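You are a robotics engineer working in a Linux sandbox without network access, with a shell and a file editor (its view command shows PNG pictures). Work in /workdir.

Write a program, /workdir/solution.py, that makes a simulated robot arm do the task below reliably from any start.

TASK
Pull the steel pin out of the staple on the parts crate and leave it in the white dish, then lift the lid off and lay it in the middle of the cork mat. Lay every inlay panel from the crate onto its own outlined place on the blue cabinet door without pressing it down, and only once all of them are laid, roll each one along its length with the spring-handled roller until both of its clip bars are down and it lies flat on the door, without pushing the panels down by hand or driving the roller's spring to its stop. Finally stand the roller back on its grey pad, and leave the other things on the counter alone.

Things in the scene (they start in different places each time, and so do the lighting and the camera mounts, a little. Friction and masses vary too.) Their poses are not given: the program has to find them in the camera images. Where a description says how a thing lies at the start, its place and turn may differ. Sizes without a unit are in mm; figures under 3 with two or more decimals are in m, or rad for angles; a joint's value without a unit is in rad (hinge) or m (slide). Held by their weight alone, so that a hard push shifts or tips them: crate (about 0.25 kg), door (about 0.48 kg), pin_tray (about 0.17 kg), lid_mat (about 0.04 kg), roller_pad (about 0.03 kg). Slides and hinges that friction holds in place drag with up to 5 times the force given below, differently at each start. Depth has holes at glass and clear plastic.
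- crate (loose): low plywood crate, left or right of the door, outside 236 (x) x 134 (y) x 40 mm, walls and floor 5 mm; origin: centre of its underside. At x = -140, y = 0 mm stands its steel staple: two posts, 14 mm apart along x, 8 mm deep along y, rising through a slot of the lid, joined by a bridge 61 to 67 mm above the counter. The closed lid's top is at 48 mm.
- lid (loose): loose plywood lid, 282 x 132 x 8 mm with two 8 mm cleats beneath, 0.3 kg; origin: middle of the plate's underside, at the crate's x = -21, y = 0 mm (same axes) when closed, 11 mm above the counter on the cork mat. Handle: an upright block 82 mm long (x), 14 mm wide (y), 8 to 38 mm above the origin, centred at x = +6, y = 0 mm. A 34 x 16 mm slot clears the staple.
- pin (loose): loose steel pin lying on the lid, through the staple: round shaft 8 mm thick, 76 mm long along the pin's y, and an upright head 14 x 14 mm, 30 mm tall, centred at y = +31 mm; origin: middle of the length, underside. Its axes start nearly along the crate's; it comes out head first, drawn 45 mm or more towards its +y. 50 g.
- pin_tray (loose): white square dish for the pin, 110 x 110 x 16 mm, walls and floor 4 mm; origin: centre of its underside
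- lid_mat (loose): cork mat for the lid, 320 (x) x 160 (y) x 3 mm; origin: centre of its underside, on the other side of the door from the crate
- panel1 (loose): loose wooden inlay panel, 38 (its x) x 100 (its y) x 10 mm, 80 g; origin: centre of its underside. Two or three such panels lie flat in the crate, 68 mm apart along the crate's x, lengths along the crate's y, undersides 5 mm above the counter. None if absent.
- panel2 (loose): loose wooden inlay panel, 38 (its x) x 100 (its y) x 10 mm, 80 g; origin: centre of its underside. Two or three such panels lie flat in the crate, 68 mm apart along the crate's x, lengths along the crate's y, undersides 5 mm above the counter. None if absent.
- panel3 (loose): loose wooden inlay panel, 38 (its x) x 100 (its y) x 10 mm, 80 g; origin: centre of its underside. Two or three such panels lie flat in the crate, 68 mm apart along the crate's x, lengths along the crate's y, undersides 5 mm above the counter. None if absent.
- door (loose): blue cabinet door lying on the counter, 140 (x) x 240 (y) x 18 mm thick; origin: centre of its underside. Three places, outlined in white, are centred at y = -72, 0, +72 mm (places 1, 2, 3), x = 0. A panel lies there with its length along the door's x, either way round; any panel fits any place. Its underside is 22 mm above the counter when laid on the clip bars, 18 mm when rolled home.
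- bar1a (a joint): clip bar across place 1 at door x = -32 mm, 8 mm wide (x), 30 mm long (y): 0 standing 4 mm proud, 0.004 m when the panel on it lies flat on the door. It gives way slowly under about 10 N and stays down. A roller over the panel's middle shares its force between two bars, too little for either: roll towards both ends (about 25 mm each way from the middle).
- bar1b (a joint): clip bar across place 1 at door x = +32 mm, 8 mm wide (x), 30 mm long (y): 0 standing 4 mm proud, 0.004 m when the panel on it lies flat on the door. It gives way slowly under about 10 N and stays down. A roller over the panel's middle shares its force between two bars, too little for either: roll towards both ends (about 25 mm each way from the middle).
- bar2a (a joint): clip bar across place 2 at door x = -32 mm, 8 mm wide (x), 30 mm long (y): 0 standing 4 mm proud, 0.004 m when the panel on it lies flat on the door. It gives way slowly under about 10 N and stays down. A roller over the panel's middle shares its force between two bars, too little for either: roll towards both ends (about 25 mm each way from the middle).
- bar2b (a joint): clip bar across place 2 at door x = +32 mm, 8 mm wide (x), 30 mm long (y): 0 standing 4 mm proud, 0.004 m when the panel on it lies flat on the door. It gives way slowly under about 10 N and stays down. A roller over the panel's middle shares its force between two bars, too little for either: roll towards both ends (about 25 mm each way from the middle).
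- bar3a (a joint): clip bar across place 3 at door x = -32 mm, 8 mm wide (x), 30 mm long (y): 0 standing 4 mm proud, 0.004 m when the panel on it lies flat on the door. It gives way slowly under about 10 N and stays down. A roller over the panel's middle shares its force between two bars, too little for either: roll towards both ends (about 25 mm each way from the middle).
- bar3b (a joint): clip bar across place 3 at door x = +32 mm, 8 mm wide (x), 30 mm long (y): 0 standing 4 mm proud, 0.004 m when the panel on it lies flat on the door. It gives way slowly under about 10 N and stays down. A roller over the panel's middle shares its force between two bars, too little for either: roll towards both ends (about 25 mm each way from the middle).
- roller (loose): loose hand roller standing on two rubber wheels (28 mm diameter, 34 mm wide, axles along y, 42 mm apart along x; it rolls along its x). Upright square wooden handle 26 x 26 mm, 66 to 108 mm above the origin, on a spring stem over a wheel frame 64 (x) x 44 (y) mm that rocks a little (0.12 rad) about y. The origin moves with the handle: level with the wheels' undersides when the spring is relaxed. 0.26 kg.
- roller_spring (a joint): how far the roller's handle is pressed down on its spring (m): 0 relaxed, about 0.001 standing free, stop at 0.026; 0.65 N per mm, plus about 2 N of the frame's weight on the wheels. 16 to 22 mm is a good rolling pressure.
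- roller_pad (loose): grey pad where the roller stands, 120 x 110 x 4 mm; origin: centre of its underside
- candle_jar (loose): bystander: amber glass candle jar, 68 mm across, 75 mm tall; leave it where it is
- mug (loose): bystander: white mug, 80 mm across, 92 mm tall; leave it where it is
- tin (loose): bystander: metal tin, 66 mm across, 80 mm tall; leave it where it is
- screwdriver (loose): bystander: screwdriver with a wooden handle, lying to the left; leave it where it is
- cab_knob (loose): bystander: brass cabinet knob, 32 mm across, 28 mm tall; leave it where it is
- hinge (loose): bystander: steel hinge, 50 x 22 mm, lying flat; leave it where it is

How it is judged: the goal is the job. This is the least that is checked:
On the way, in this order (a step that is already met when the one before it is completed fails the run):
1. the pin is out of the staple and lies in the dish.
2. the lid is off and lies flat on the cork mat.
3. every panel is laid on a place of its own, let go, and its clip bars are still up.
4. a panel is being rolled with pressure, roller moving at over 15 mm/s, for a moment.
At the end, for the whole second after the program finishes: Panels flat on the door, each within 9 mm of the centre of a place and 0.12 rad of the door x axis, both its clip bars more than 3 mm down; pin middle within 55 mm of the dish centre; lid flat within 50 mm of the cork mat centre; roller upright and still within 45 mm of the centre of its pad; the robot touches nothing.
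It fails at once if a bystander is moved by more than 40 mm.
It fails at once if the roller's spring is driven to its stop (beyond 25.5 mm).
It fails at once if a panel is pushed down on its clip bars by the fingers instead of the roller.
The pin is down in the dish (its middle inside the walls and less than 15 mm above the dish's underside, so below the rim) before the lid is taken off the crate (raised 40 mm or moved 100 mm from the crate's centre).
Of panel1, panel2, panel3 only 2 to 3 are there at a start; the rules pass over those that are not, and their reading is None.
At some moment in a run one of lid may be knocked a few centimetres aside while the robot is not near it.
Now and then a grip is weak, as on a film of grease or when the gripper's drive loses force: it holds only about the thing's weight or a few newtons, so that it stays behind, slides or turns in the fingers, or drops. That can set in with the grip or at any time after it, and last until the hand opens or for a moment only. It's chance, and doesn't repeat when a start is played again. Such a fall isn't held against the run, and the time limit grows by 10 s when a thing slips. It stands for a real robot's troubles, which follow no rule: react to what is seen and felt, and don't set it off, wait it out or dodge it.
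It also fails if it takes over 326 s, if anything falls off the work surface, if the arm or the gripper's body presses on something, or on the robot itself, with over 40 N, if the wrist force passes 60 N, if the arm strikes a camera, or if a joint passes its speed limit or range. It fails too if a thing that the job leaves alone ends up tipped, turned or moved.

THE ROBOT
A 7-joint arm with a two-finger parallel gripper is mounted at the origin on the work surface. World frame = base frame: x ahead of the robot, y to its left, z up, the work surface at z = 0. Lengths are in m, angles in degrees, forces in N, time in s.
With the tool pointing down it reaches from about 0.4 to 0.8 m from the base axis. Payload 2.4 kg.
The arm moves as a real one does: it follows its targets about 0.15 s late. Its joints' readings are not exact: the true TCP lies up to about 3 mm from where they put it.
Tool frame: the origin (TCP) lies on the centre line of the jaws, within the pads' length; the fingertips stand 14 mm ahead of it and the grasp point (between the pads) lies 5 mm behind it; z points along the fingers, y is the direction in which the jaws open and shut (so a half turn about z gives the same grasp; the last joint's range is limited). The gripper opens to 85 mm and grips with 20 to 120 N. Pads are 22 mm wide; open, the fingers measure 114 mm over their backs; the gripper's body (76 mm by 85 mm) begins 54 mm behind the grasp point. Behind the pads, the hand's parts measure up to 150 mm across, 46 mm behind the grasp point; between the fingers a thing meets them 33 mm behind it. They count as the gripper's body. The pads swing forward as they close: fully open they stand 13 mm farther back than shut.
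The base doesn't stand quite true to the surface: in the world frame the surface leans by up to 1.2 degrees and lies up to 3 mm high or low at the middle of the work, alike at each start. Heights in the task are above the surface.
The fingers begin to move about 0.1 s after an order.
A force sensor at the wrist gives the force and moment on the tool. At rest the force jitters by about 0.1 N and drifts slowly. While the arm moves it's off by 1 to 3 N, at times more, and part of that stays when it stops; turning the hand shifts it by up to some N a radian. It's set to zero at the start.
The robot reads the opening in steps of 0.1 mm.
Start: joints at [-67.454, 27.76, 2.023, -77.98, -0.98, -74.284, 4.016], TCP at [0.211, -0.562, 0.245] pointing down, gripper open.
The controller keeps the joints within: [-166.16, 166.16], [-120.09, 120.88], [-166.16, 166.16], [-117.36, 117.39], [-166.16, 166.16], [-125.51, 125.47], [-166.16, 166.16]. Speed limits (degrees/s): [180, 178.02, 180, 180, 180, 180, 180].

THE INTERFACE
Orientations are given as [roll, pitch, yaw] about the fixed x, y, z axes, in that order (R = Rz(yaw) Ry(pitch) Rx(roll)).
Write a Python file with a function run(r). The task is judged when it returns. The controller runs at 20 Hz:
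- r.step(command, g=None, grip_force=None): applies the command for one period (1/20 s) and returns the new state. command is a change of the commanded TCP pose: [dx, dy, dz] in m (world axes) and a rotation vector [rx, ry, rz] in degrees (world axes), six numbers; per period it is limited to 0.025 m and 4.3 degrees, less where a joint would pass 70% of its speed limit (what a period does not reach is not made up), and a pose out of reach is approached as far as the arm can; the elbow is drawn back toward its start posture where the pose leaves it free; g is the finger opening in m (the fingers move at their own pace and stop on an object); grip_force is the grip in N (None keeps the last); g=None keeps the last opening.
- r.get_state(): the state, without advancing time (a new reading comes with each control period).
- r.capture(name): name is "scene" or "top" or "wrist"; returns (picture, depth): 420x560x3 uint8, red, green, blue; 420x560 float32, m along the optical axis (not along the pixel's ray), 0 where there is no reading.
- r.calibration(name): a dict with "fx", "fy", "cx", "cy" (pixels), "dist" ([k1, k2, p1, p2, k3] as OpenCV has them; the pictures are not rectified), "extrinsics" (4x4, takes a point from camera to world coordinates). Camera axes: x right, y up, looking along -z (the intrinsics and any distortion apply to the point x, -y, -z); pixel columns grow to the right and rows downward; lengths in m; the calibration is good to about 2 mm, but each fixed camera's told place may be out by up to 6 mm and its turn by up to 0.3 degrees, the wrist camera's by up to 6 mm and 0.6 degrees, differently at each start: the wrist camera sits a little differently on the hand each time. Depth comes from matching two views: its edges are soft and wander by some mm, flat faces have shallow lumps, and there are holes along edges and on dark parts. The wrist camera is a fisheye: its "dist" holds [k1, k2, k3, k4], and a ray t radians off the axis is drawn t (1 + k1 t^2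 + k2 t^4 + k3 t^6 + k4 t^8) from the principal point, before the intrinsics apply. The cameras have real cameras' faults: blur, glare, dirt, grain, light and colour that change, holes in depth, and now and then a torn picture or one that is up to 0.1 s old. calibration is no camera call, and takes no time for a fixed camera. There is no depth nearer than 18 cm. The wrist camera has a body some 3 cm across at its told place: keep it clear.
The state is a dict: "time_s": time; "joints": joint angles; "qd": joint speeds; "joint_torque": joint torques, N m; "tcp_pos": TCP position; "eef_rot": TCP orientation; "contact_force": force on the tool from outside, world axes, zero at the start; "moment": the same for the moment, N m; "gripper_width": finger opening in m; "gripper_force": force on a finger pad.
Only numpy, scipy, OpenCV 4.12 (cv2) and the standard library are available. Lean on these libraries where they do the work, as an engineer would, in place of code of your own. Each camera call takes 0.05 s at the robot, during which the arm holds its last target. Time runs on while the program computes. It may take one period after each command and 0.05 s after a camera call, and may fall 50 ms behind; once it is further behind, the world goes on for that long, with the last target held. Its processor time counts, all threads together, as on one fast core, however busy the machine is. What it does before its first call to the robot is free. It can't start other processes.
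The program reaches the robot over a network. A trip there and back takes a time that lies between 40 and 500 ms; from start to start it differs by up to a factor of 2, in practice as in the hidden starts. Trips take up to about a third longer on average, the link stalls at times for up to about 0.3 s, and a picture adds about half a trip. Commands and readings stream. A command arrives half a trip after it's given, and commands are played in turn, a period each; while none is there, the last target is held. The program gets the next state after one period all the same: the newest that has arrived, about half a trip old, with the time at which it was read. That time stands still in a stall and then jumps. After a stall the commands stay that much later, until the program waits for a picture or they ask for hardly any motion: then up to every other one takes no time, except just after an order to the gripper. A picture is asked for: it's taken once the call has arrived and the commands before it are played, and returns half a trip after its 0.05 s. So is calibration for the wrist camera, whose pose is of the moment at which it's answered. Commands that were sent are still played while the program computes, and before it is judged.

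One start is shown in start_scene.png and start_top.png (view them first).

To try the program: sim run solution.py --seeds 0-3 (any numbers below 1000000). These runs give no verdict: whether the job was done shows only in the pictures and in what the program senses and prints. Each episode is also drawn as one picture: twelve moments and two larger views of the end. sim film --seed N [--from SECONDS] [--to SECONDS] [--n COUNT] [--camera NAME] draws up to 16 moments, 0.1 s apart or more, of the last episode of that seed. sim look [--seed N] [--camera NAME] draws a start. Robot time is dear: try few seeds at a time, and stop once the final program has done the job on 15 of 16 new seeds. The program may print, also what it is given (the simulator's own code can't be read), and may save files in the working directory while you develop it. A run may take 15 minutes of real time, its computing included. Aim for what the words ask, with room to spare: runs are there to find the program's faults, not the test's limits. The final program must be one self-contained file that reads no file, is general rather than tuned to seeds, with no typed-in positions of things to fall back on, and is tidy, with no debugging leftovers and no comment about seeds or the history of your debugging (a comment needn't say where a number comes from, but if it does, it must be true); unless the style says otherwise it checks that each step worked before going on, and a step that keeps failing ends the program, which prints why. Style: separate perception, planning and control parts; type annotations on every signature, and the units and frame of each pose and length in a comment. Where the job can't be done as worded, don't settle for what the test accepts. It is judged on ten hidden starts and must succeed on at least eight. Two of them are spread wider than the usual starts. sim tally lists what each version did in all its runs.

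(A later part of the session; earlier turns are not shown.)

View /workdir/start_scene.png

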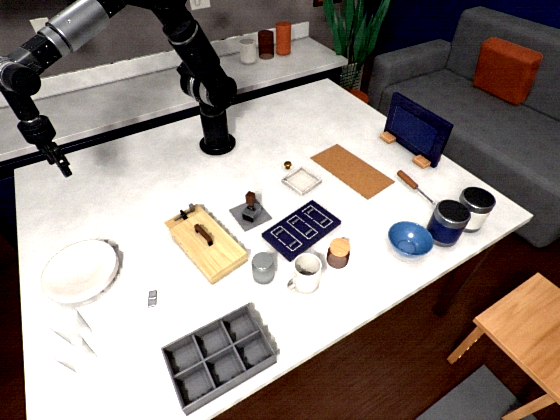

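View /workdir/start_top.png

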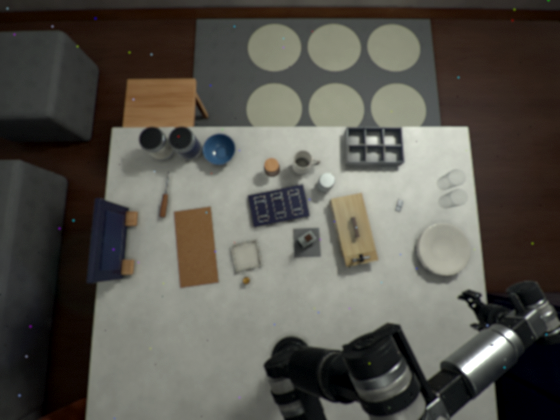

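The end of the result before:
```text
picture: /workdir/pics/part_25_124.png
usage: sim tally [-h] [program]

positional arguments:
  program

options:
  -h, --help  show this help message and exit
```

```bash
cd /workdir && ls *.py; for s in $(seq 116 131); do sim film --seed $s --n 4 --camera top; done 2>&1 | tail -16; python3 -c "
import cv2,glob
print(cv2.imread(sorted(glob.glob('pics/part_*_131.png'))[-1]).shape)"
```

View /workdir/pics/part_25_124.png

```text
dev.py
dl.py
ed.py
grab.py
inj.py
injA.py
injB.py
lib.py
mont.py
probe.py
solution.py
t1.py
tl.py
v.py
picture: /workdir/pics/part_26_116.png
picture: /workdir/pics/part_27_117.png
picture: /workdir/pics/part_28_118.png
picture: /workdir/pics/part_29_119.png
picture: /workdir/pics/part_30_120.png
picture: /workdir/pics/part_31_121.png
picture: /workdir/pics/part_32_122.png
picture: /workdir/pics/part_33_123.png
picture: /workdir/pics/part_34_124.png
picture: /workdir/pics/part_35_125.png
picture: /workdir/pics/part_36_126.png
picture: /workdir/pics/part_37_127.png
picture: /workdir/pics/part_38_128.png
picture: /workdir/pics/part_39_129.png
picture: /workdir/pics/part_40_130.png
picture: /workdir/pics/part_41_131.png
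(900, 1200, 3)
```

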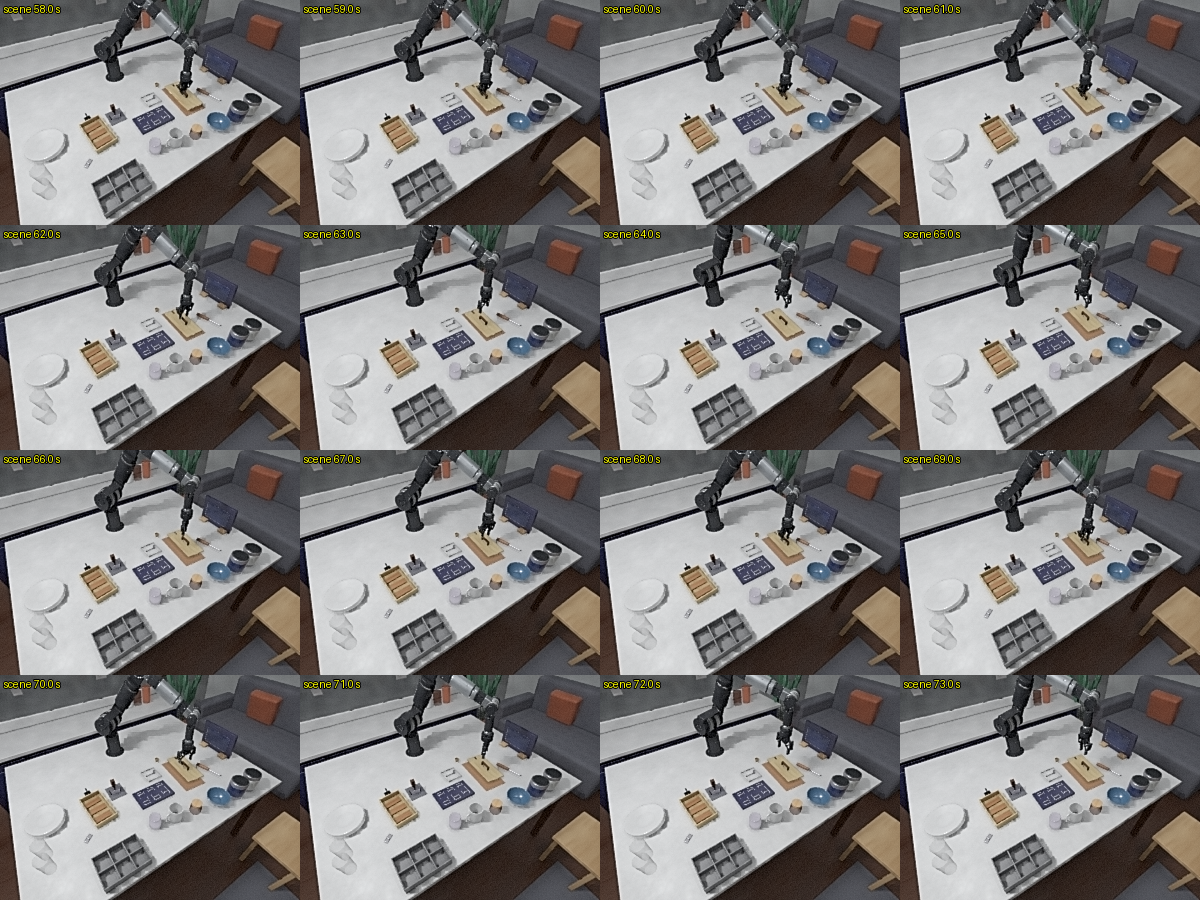

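```bash
cd /workdir && python3 - <<'EOF'
import cv2,glob,numpy as np
T=[]
for k,s in enumerate(range(116,132)):
    im=cv2.imread(f'pics/part_{26+k}_{s}.png')
    a=cv2.cvtColor(im[:450,:600],cv2.COLOR_BGR2GRAY).astype(float);b=cv2.cvtColor(im[450:,600:],cv2.COLOR_BGR2GRAY).astype(float)
    b*=np.median(a)/np.median(b)
    o=np.clip(np.dstack([b,b,a]),0,255).astype(np.uint8)[70:380]
    o=cv2.resize(o,None,fx=1.3,fy=1.3);cv2.putText(o,str(s),(5,390),0,.8,(0,255,255),2);T.append(o)
for n in range(2):
    cv2.imwrite(f'ov{n}.png',np.vstack([np.hstack(T[8*n+2*i:8*n+2*i+2]) for i in range(4)]))
EOF
```

View /workdir/ov0.png

View /workdir/ov1.png

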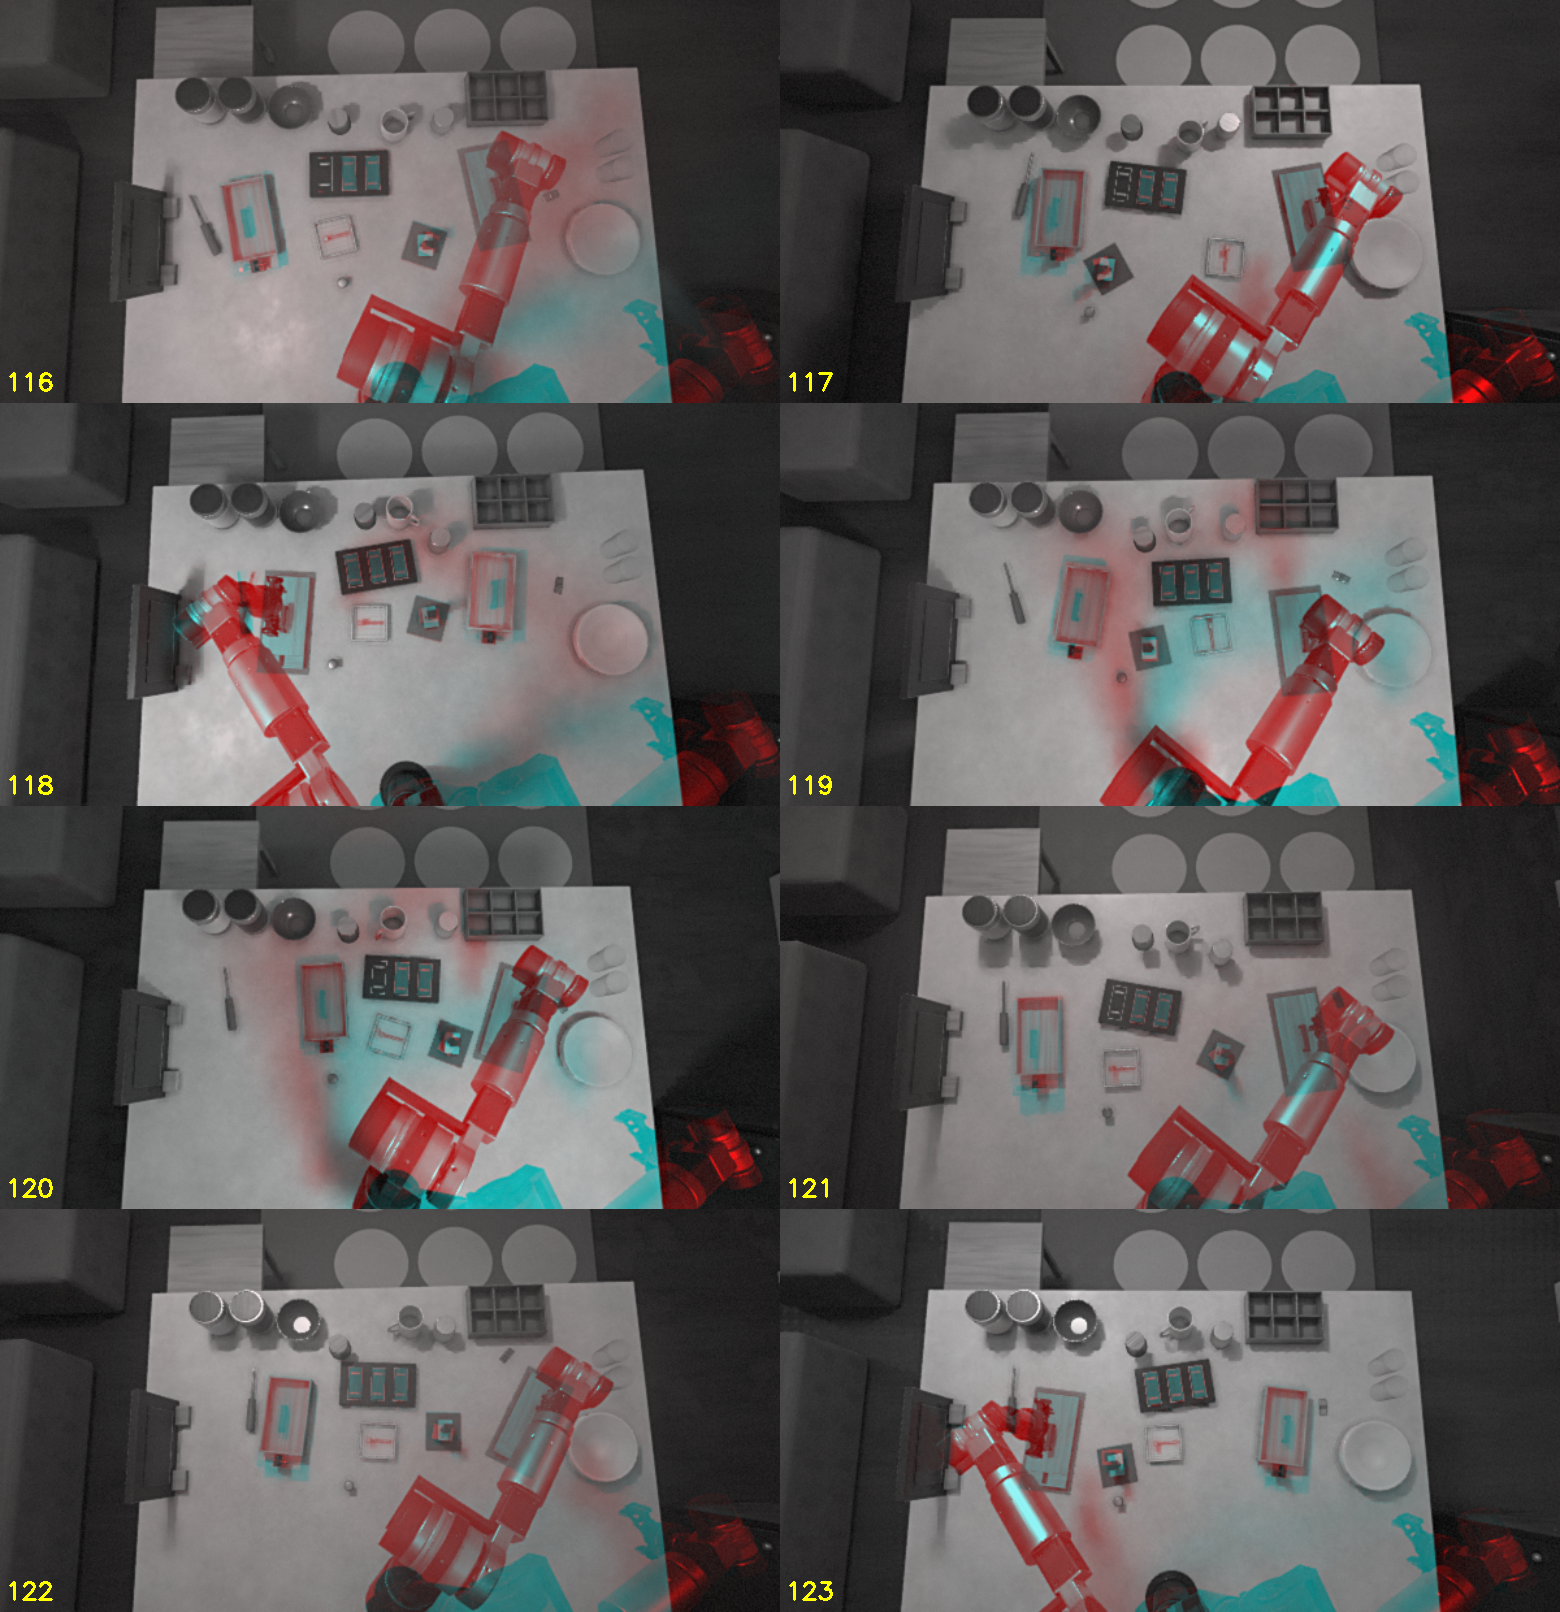

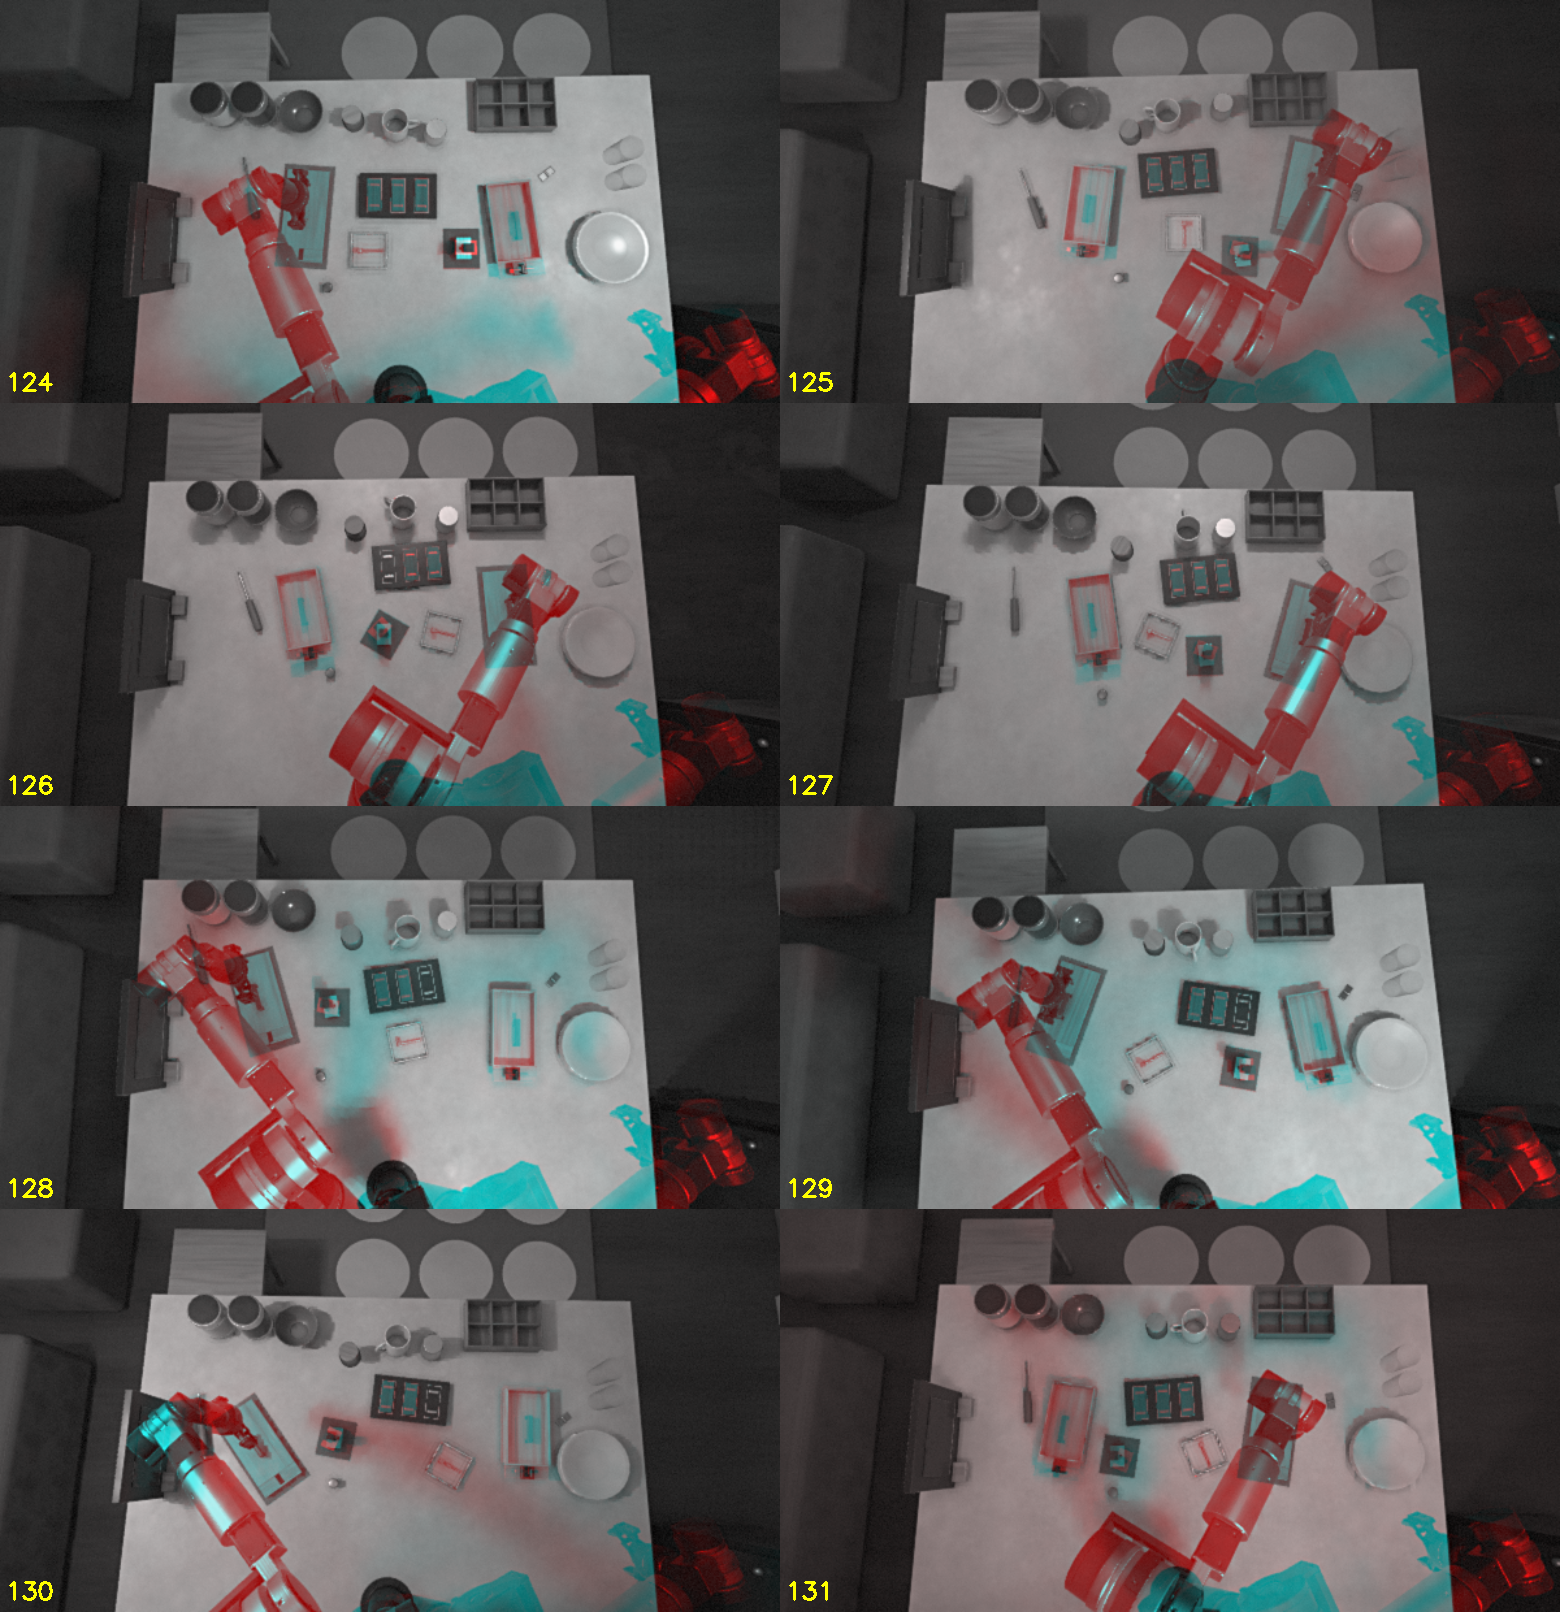

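```bash
cd /workdir && sim film --seed 121 --from 0 --to 60 --n 16 --camera top; sim film --seed 118 --from 55 --to 205 --n 16 --camera top; sim film --seed 117 --from 0 --to 60 --n 16 --camera top; sim film --seed 126 --from 0 --to 60 --n 16 --camera top
```

```text
picture: /workdir/pics/part_42_121.png
picture: /workdir/pics/part_43_118.png
picture: /workdir/pics/part_44_117.png
picture: /workdir/pics/part_45_126.png
```

View /workdir/pics/part_42_121.png

```bash
cd /workdir && python3 - <<'EOF'
import cv2,numpy as np
im=cv2.imread('pics/part_43_118.png')
T=[]
for i in range(16):
    f=im[225*(i//4):225*(i//4+1),300*(i%4):300*(i%4+1)]
    c=cv2.resize(f[85:150,70:150],None,fx=4.5,fy=4.5,interpolation=cv2.INTER_CUBIC);c[:14,:90]=f[:14,:90];T.append(c)
cv2.imwrite('z.png',np.vstack([np.hstack(T[4*i:4*i+4]) for i in range(4)]))
EOF
```

View /workdir/z.png

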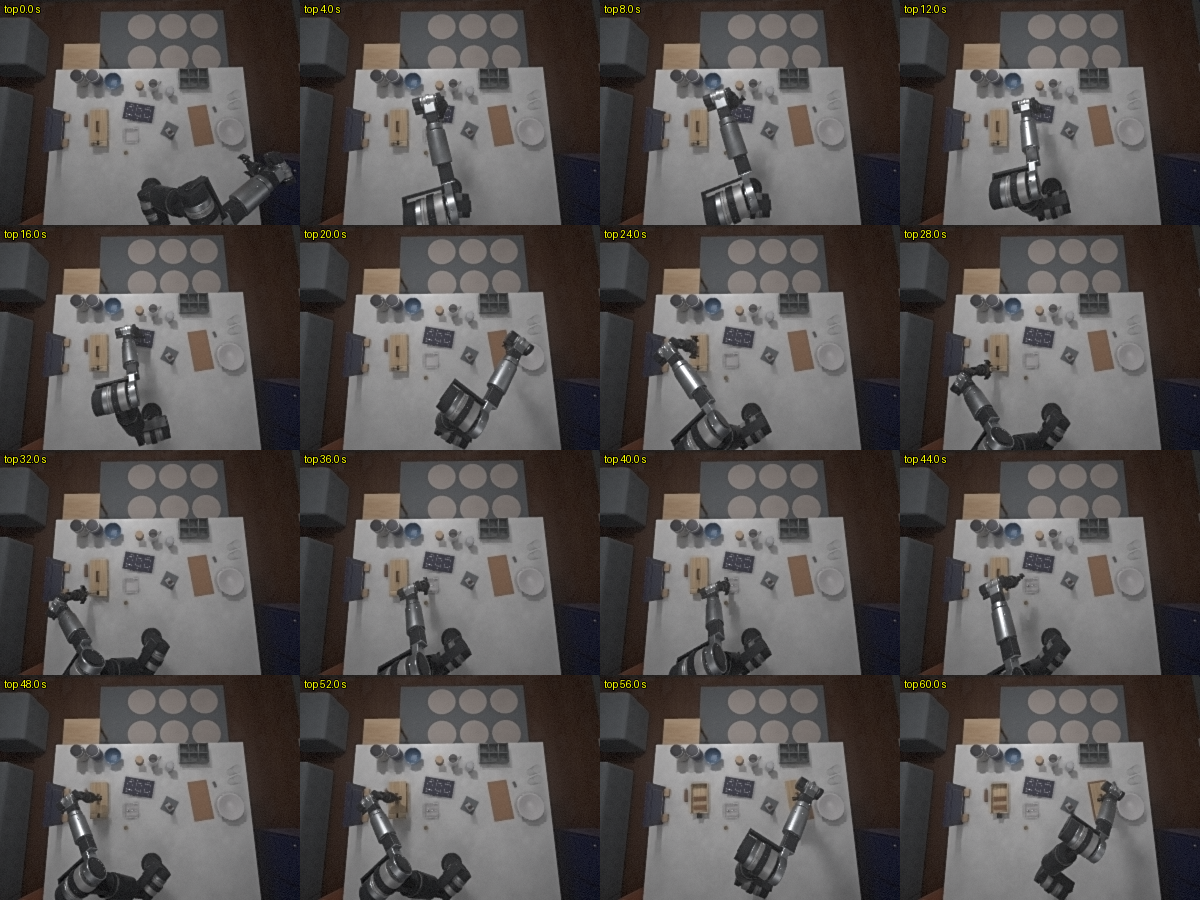

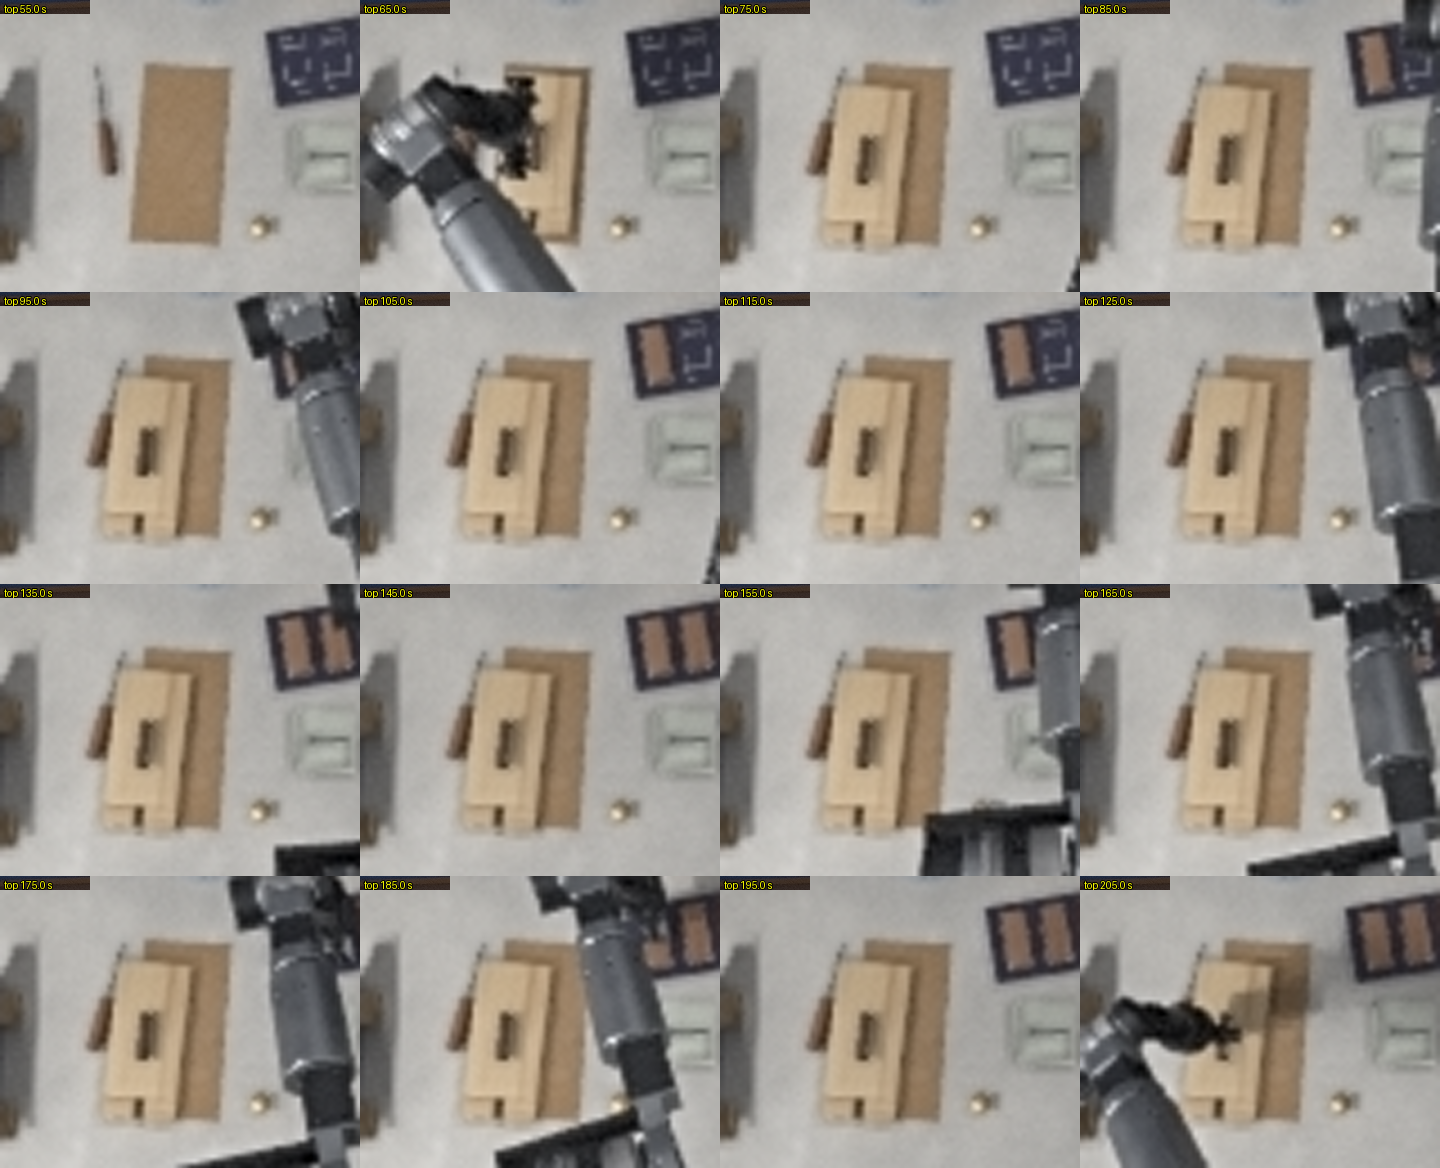

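```bash
cd /workdir && sim film --seed 121 --from 31 --to 46 --n 16 --camera scene; sim film --seed 118 --from 64 --to 71.5 --n 16 --camera scene; python3 - <<'EOF'
import cv2,numpy as np
for src,dst,(y0,y1,x0,x1) in (('pics/part_46_121.png','z1.png',(60,135,120,230)),('pics/part_47_118.png','z2.png',(50,125,130,240))):
    im=cv2.imread(src);T=[]
    for i in range(16):
        f=im[225*(i//4):225*(i//4+1),300*(i%4):300*(i%4+1)]
        c=cv2.resize(f[y0:y1,x0:x1],None,fx=3.5,fy=3.5,interpolation=cv2.INTER_CUBIC);c[:14,:90]=f[:14,:90];T.append(c)
    cv2.imwrite(dst,np.vstack([np.hstack(T[4*i:4*i+4]) for i in range(4)]))
EOF
```

View /workdir/z1.png

View /workdir/z2.png

```text
picture: /workdir/pics/part_46_121.png
picture: /workdir/pics/part_47_118.png
```

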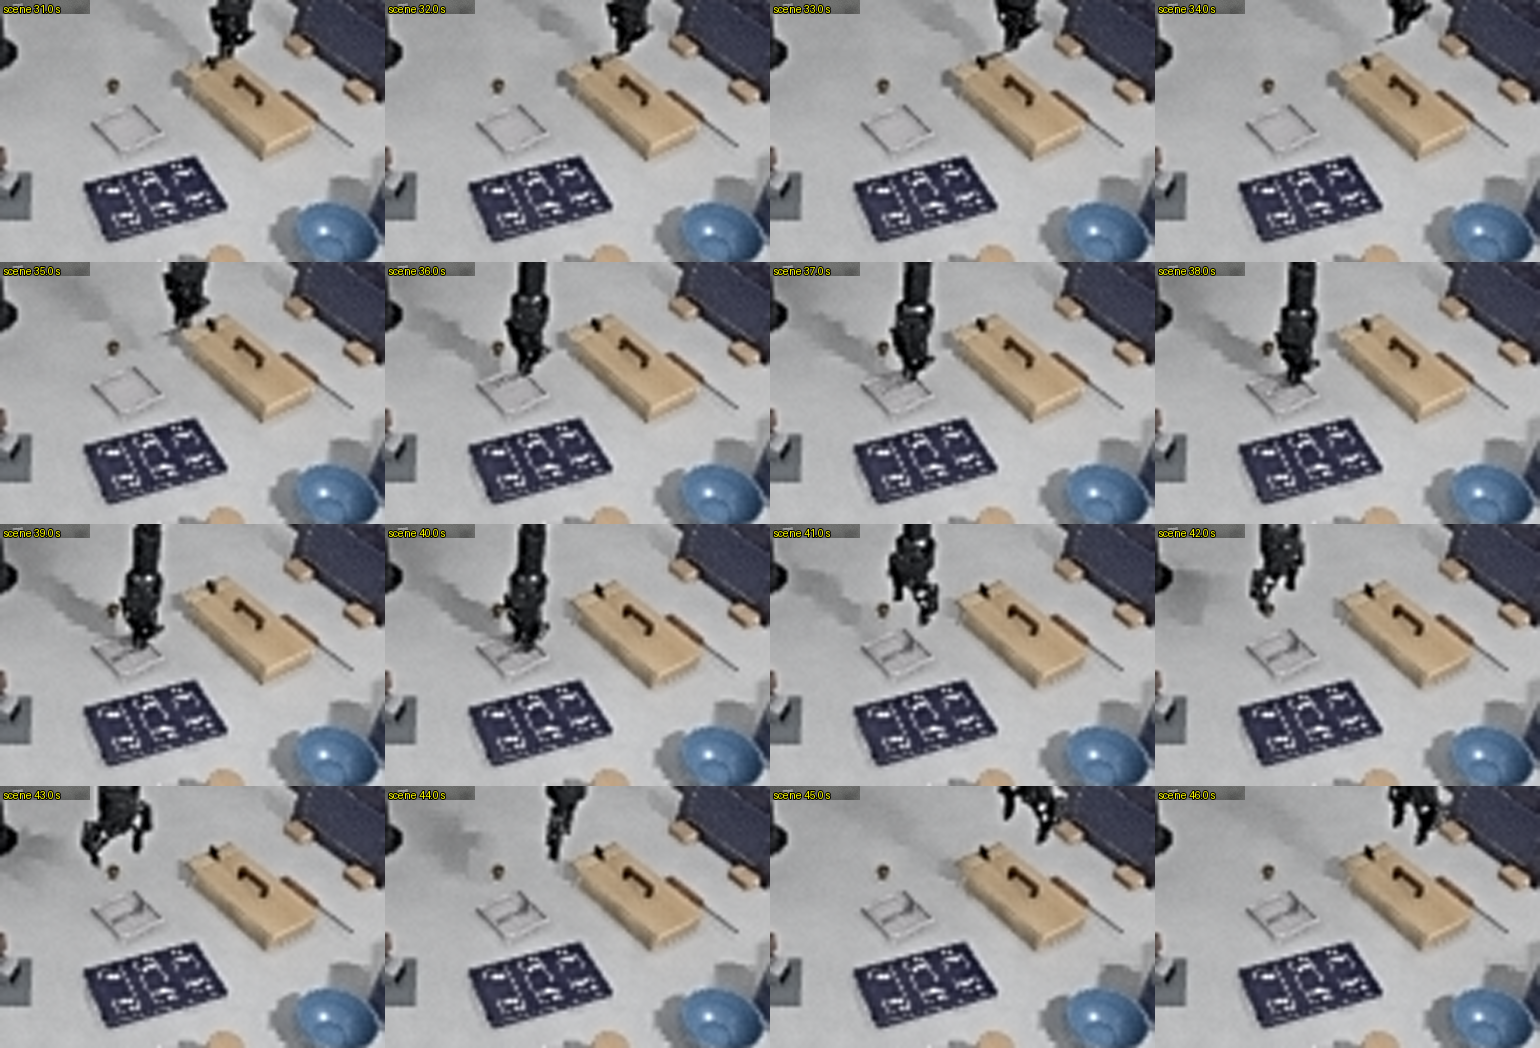

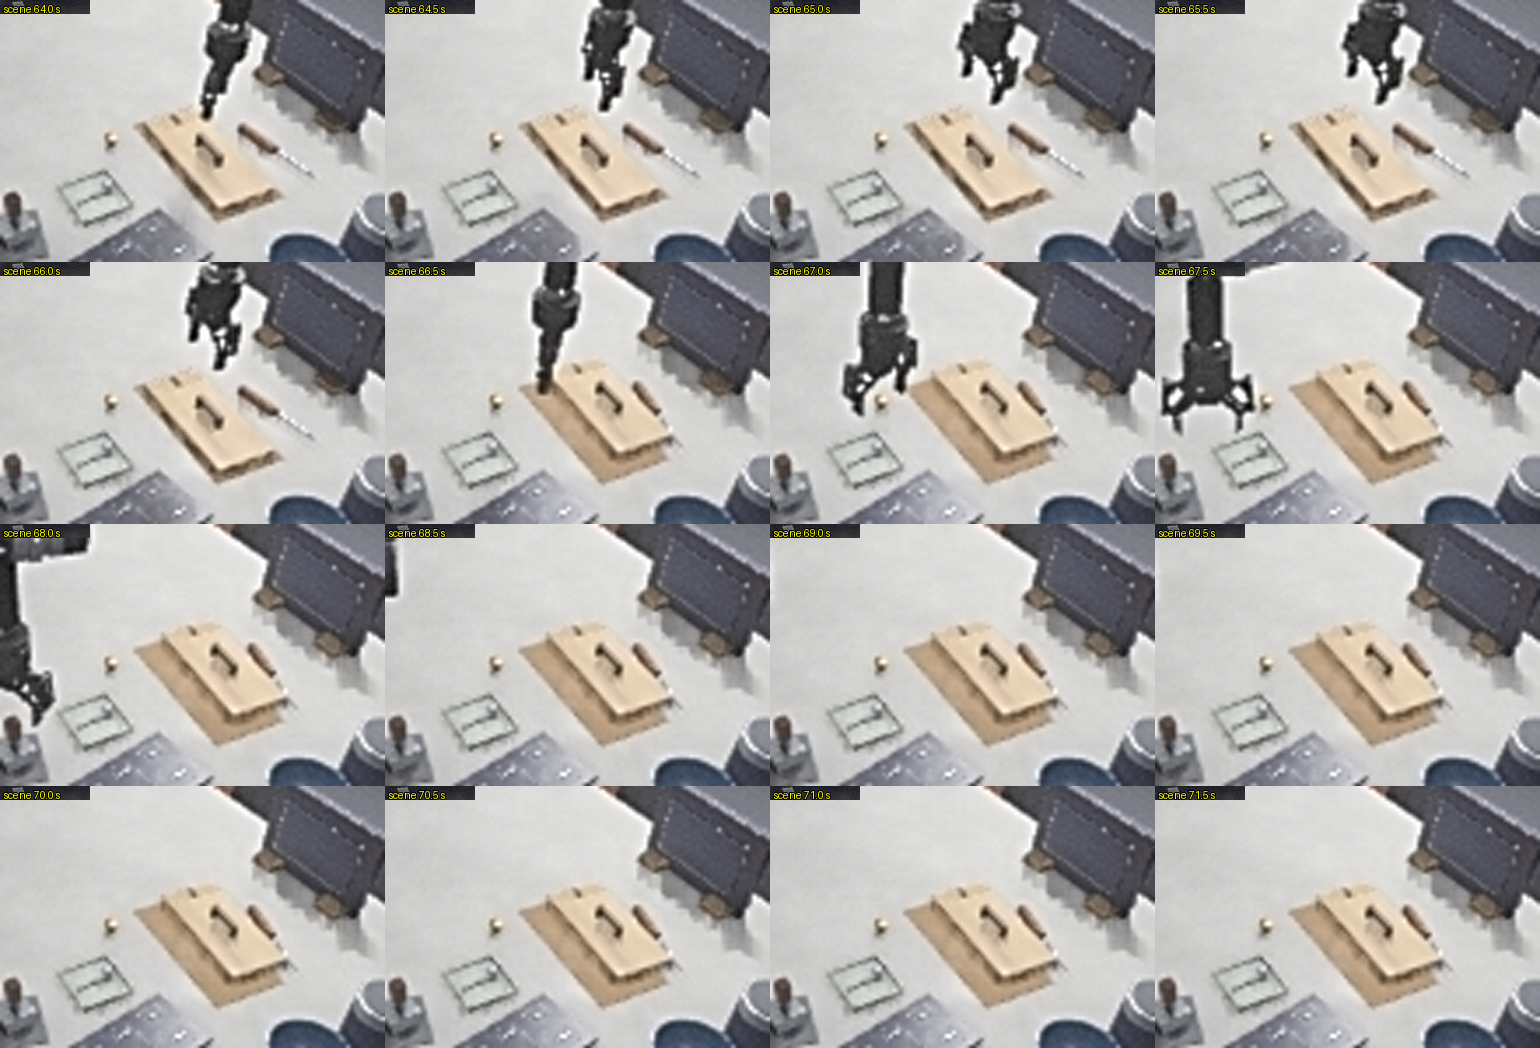

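```bash
cd /workdir && python3 - <<'EOF'
import cv2,numpy as np
R=[]
for src in ('pics/part_44_117.png','pics/part_45_126.png'):
    im=cv2.imread(src);T=[]
    for i in range(5,15):
        f=im[225*(i//4):225*(i//4+1),300*(i%4):300*(i%4+1)]
        c=cv2.resize(f[90:170,75:185],None,fx=2.8,fy=2.8,interpolation=cv2.INTER_CUBIC);c[:14,:90]=f[:14,:90]
        c[56,:]=(0,0,255);c[:,56]=(0,0,255);T.append(c)
    R+=[np.hstack(T[:5]),np.hstack(T[5:])]
cv2.imwrite('z.png',np.vstack(R))
EOF
md5sum solution.py; wc -l solution.py; grep -n -i -E 'dbg|seed|open\(|pickle' solution.py; grep -n -E '^(import|from)' solution.py
python3 - <<'EOF'
import ast
t=ast.parse(open('/workdir/solution.py').read())
print([f.name for f in ast.walk(t) if isinstance(f,ast.FunctionDef) and (f.returns is None or any(a.annotation is None and a.arg not in('self','cls') for a in f.args.args))])
EOF
```

View /workdir/z.png

```text
2a4a5dcb0029d398822620af07ac7ecf  solution.py
1428 solution.py
13:from __future__ import annotations
15:from dataclasses import dataclass, replace
16:from typing import Any, Callable, Sequence
18:import cv2
19:import numpy as np
20:from scipy.optimize import least_squares
21:from scipy.spatial import cKDTree
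22:from scipy.spatial.transform import Rotation
[]
```

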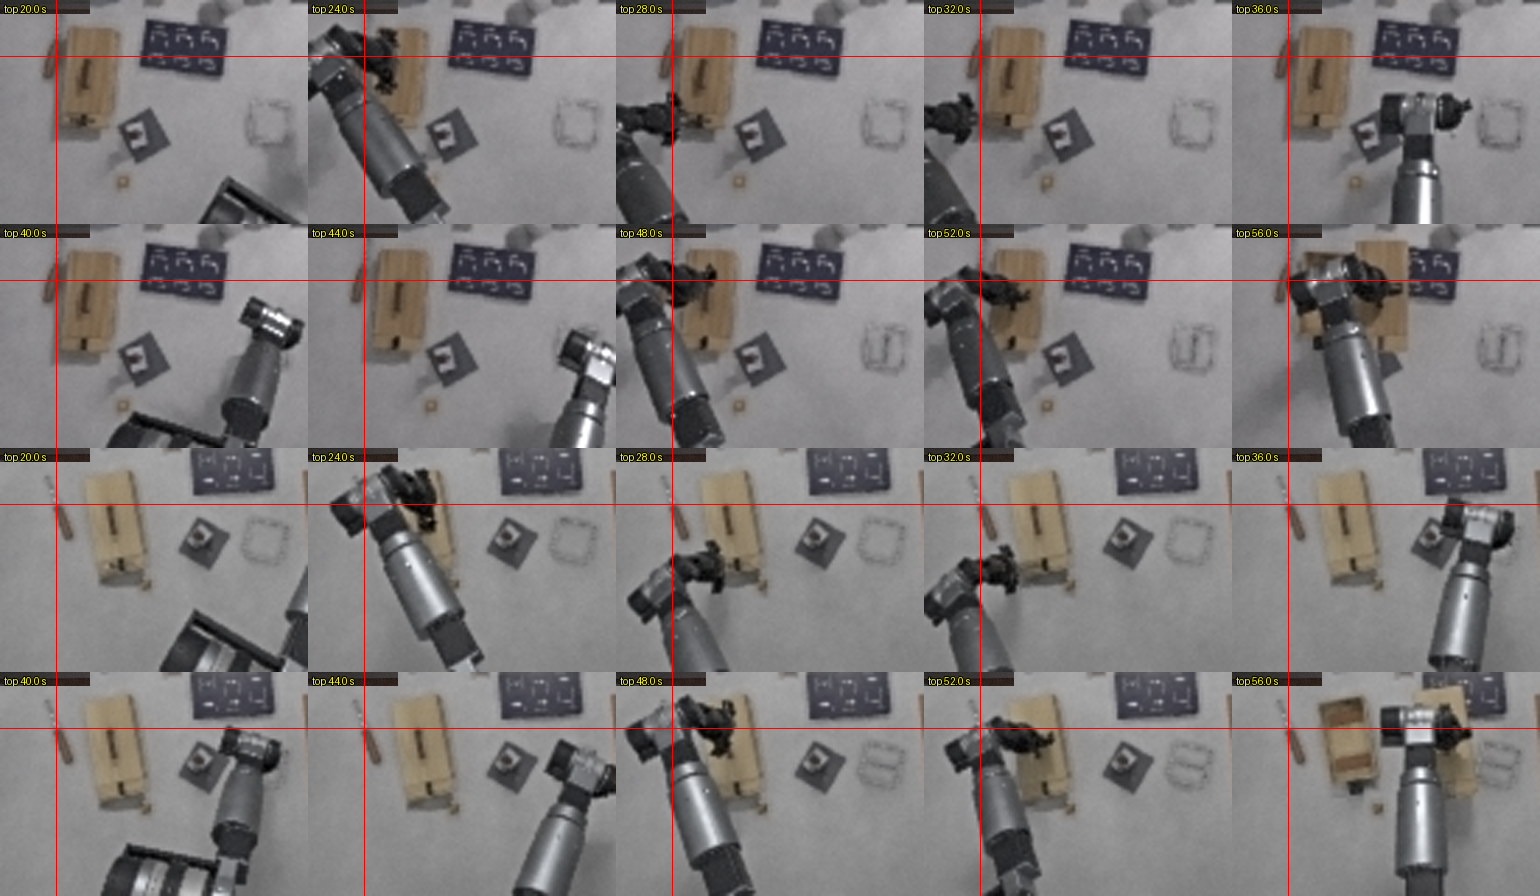

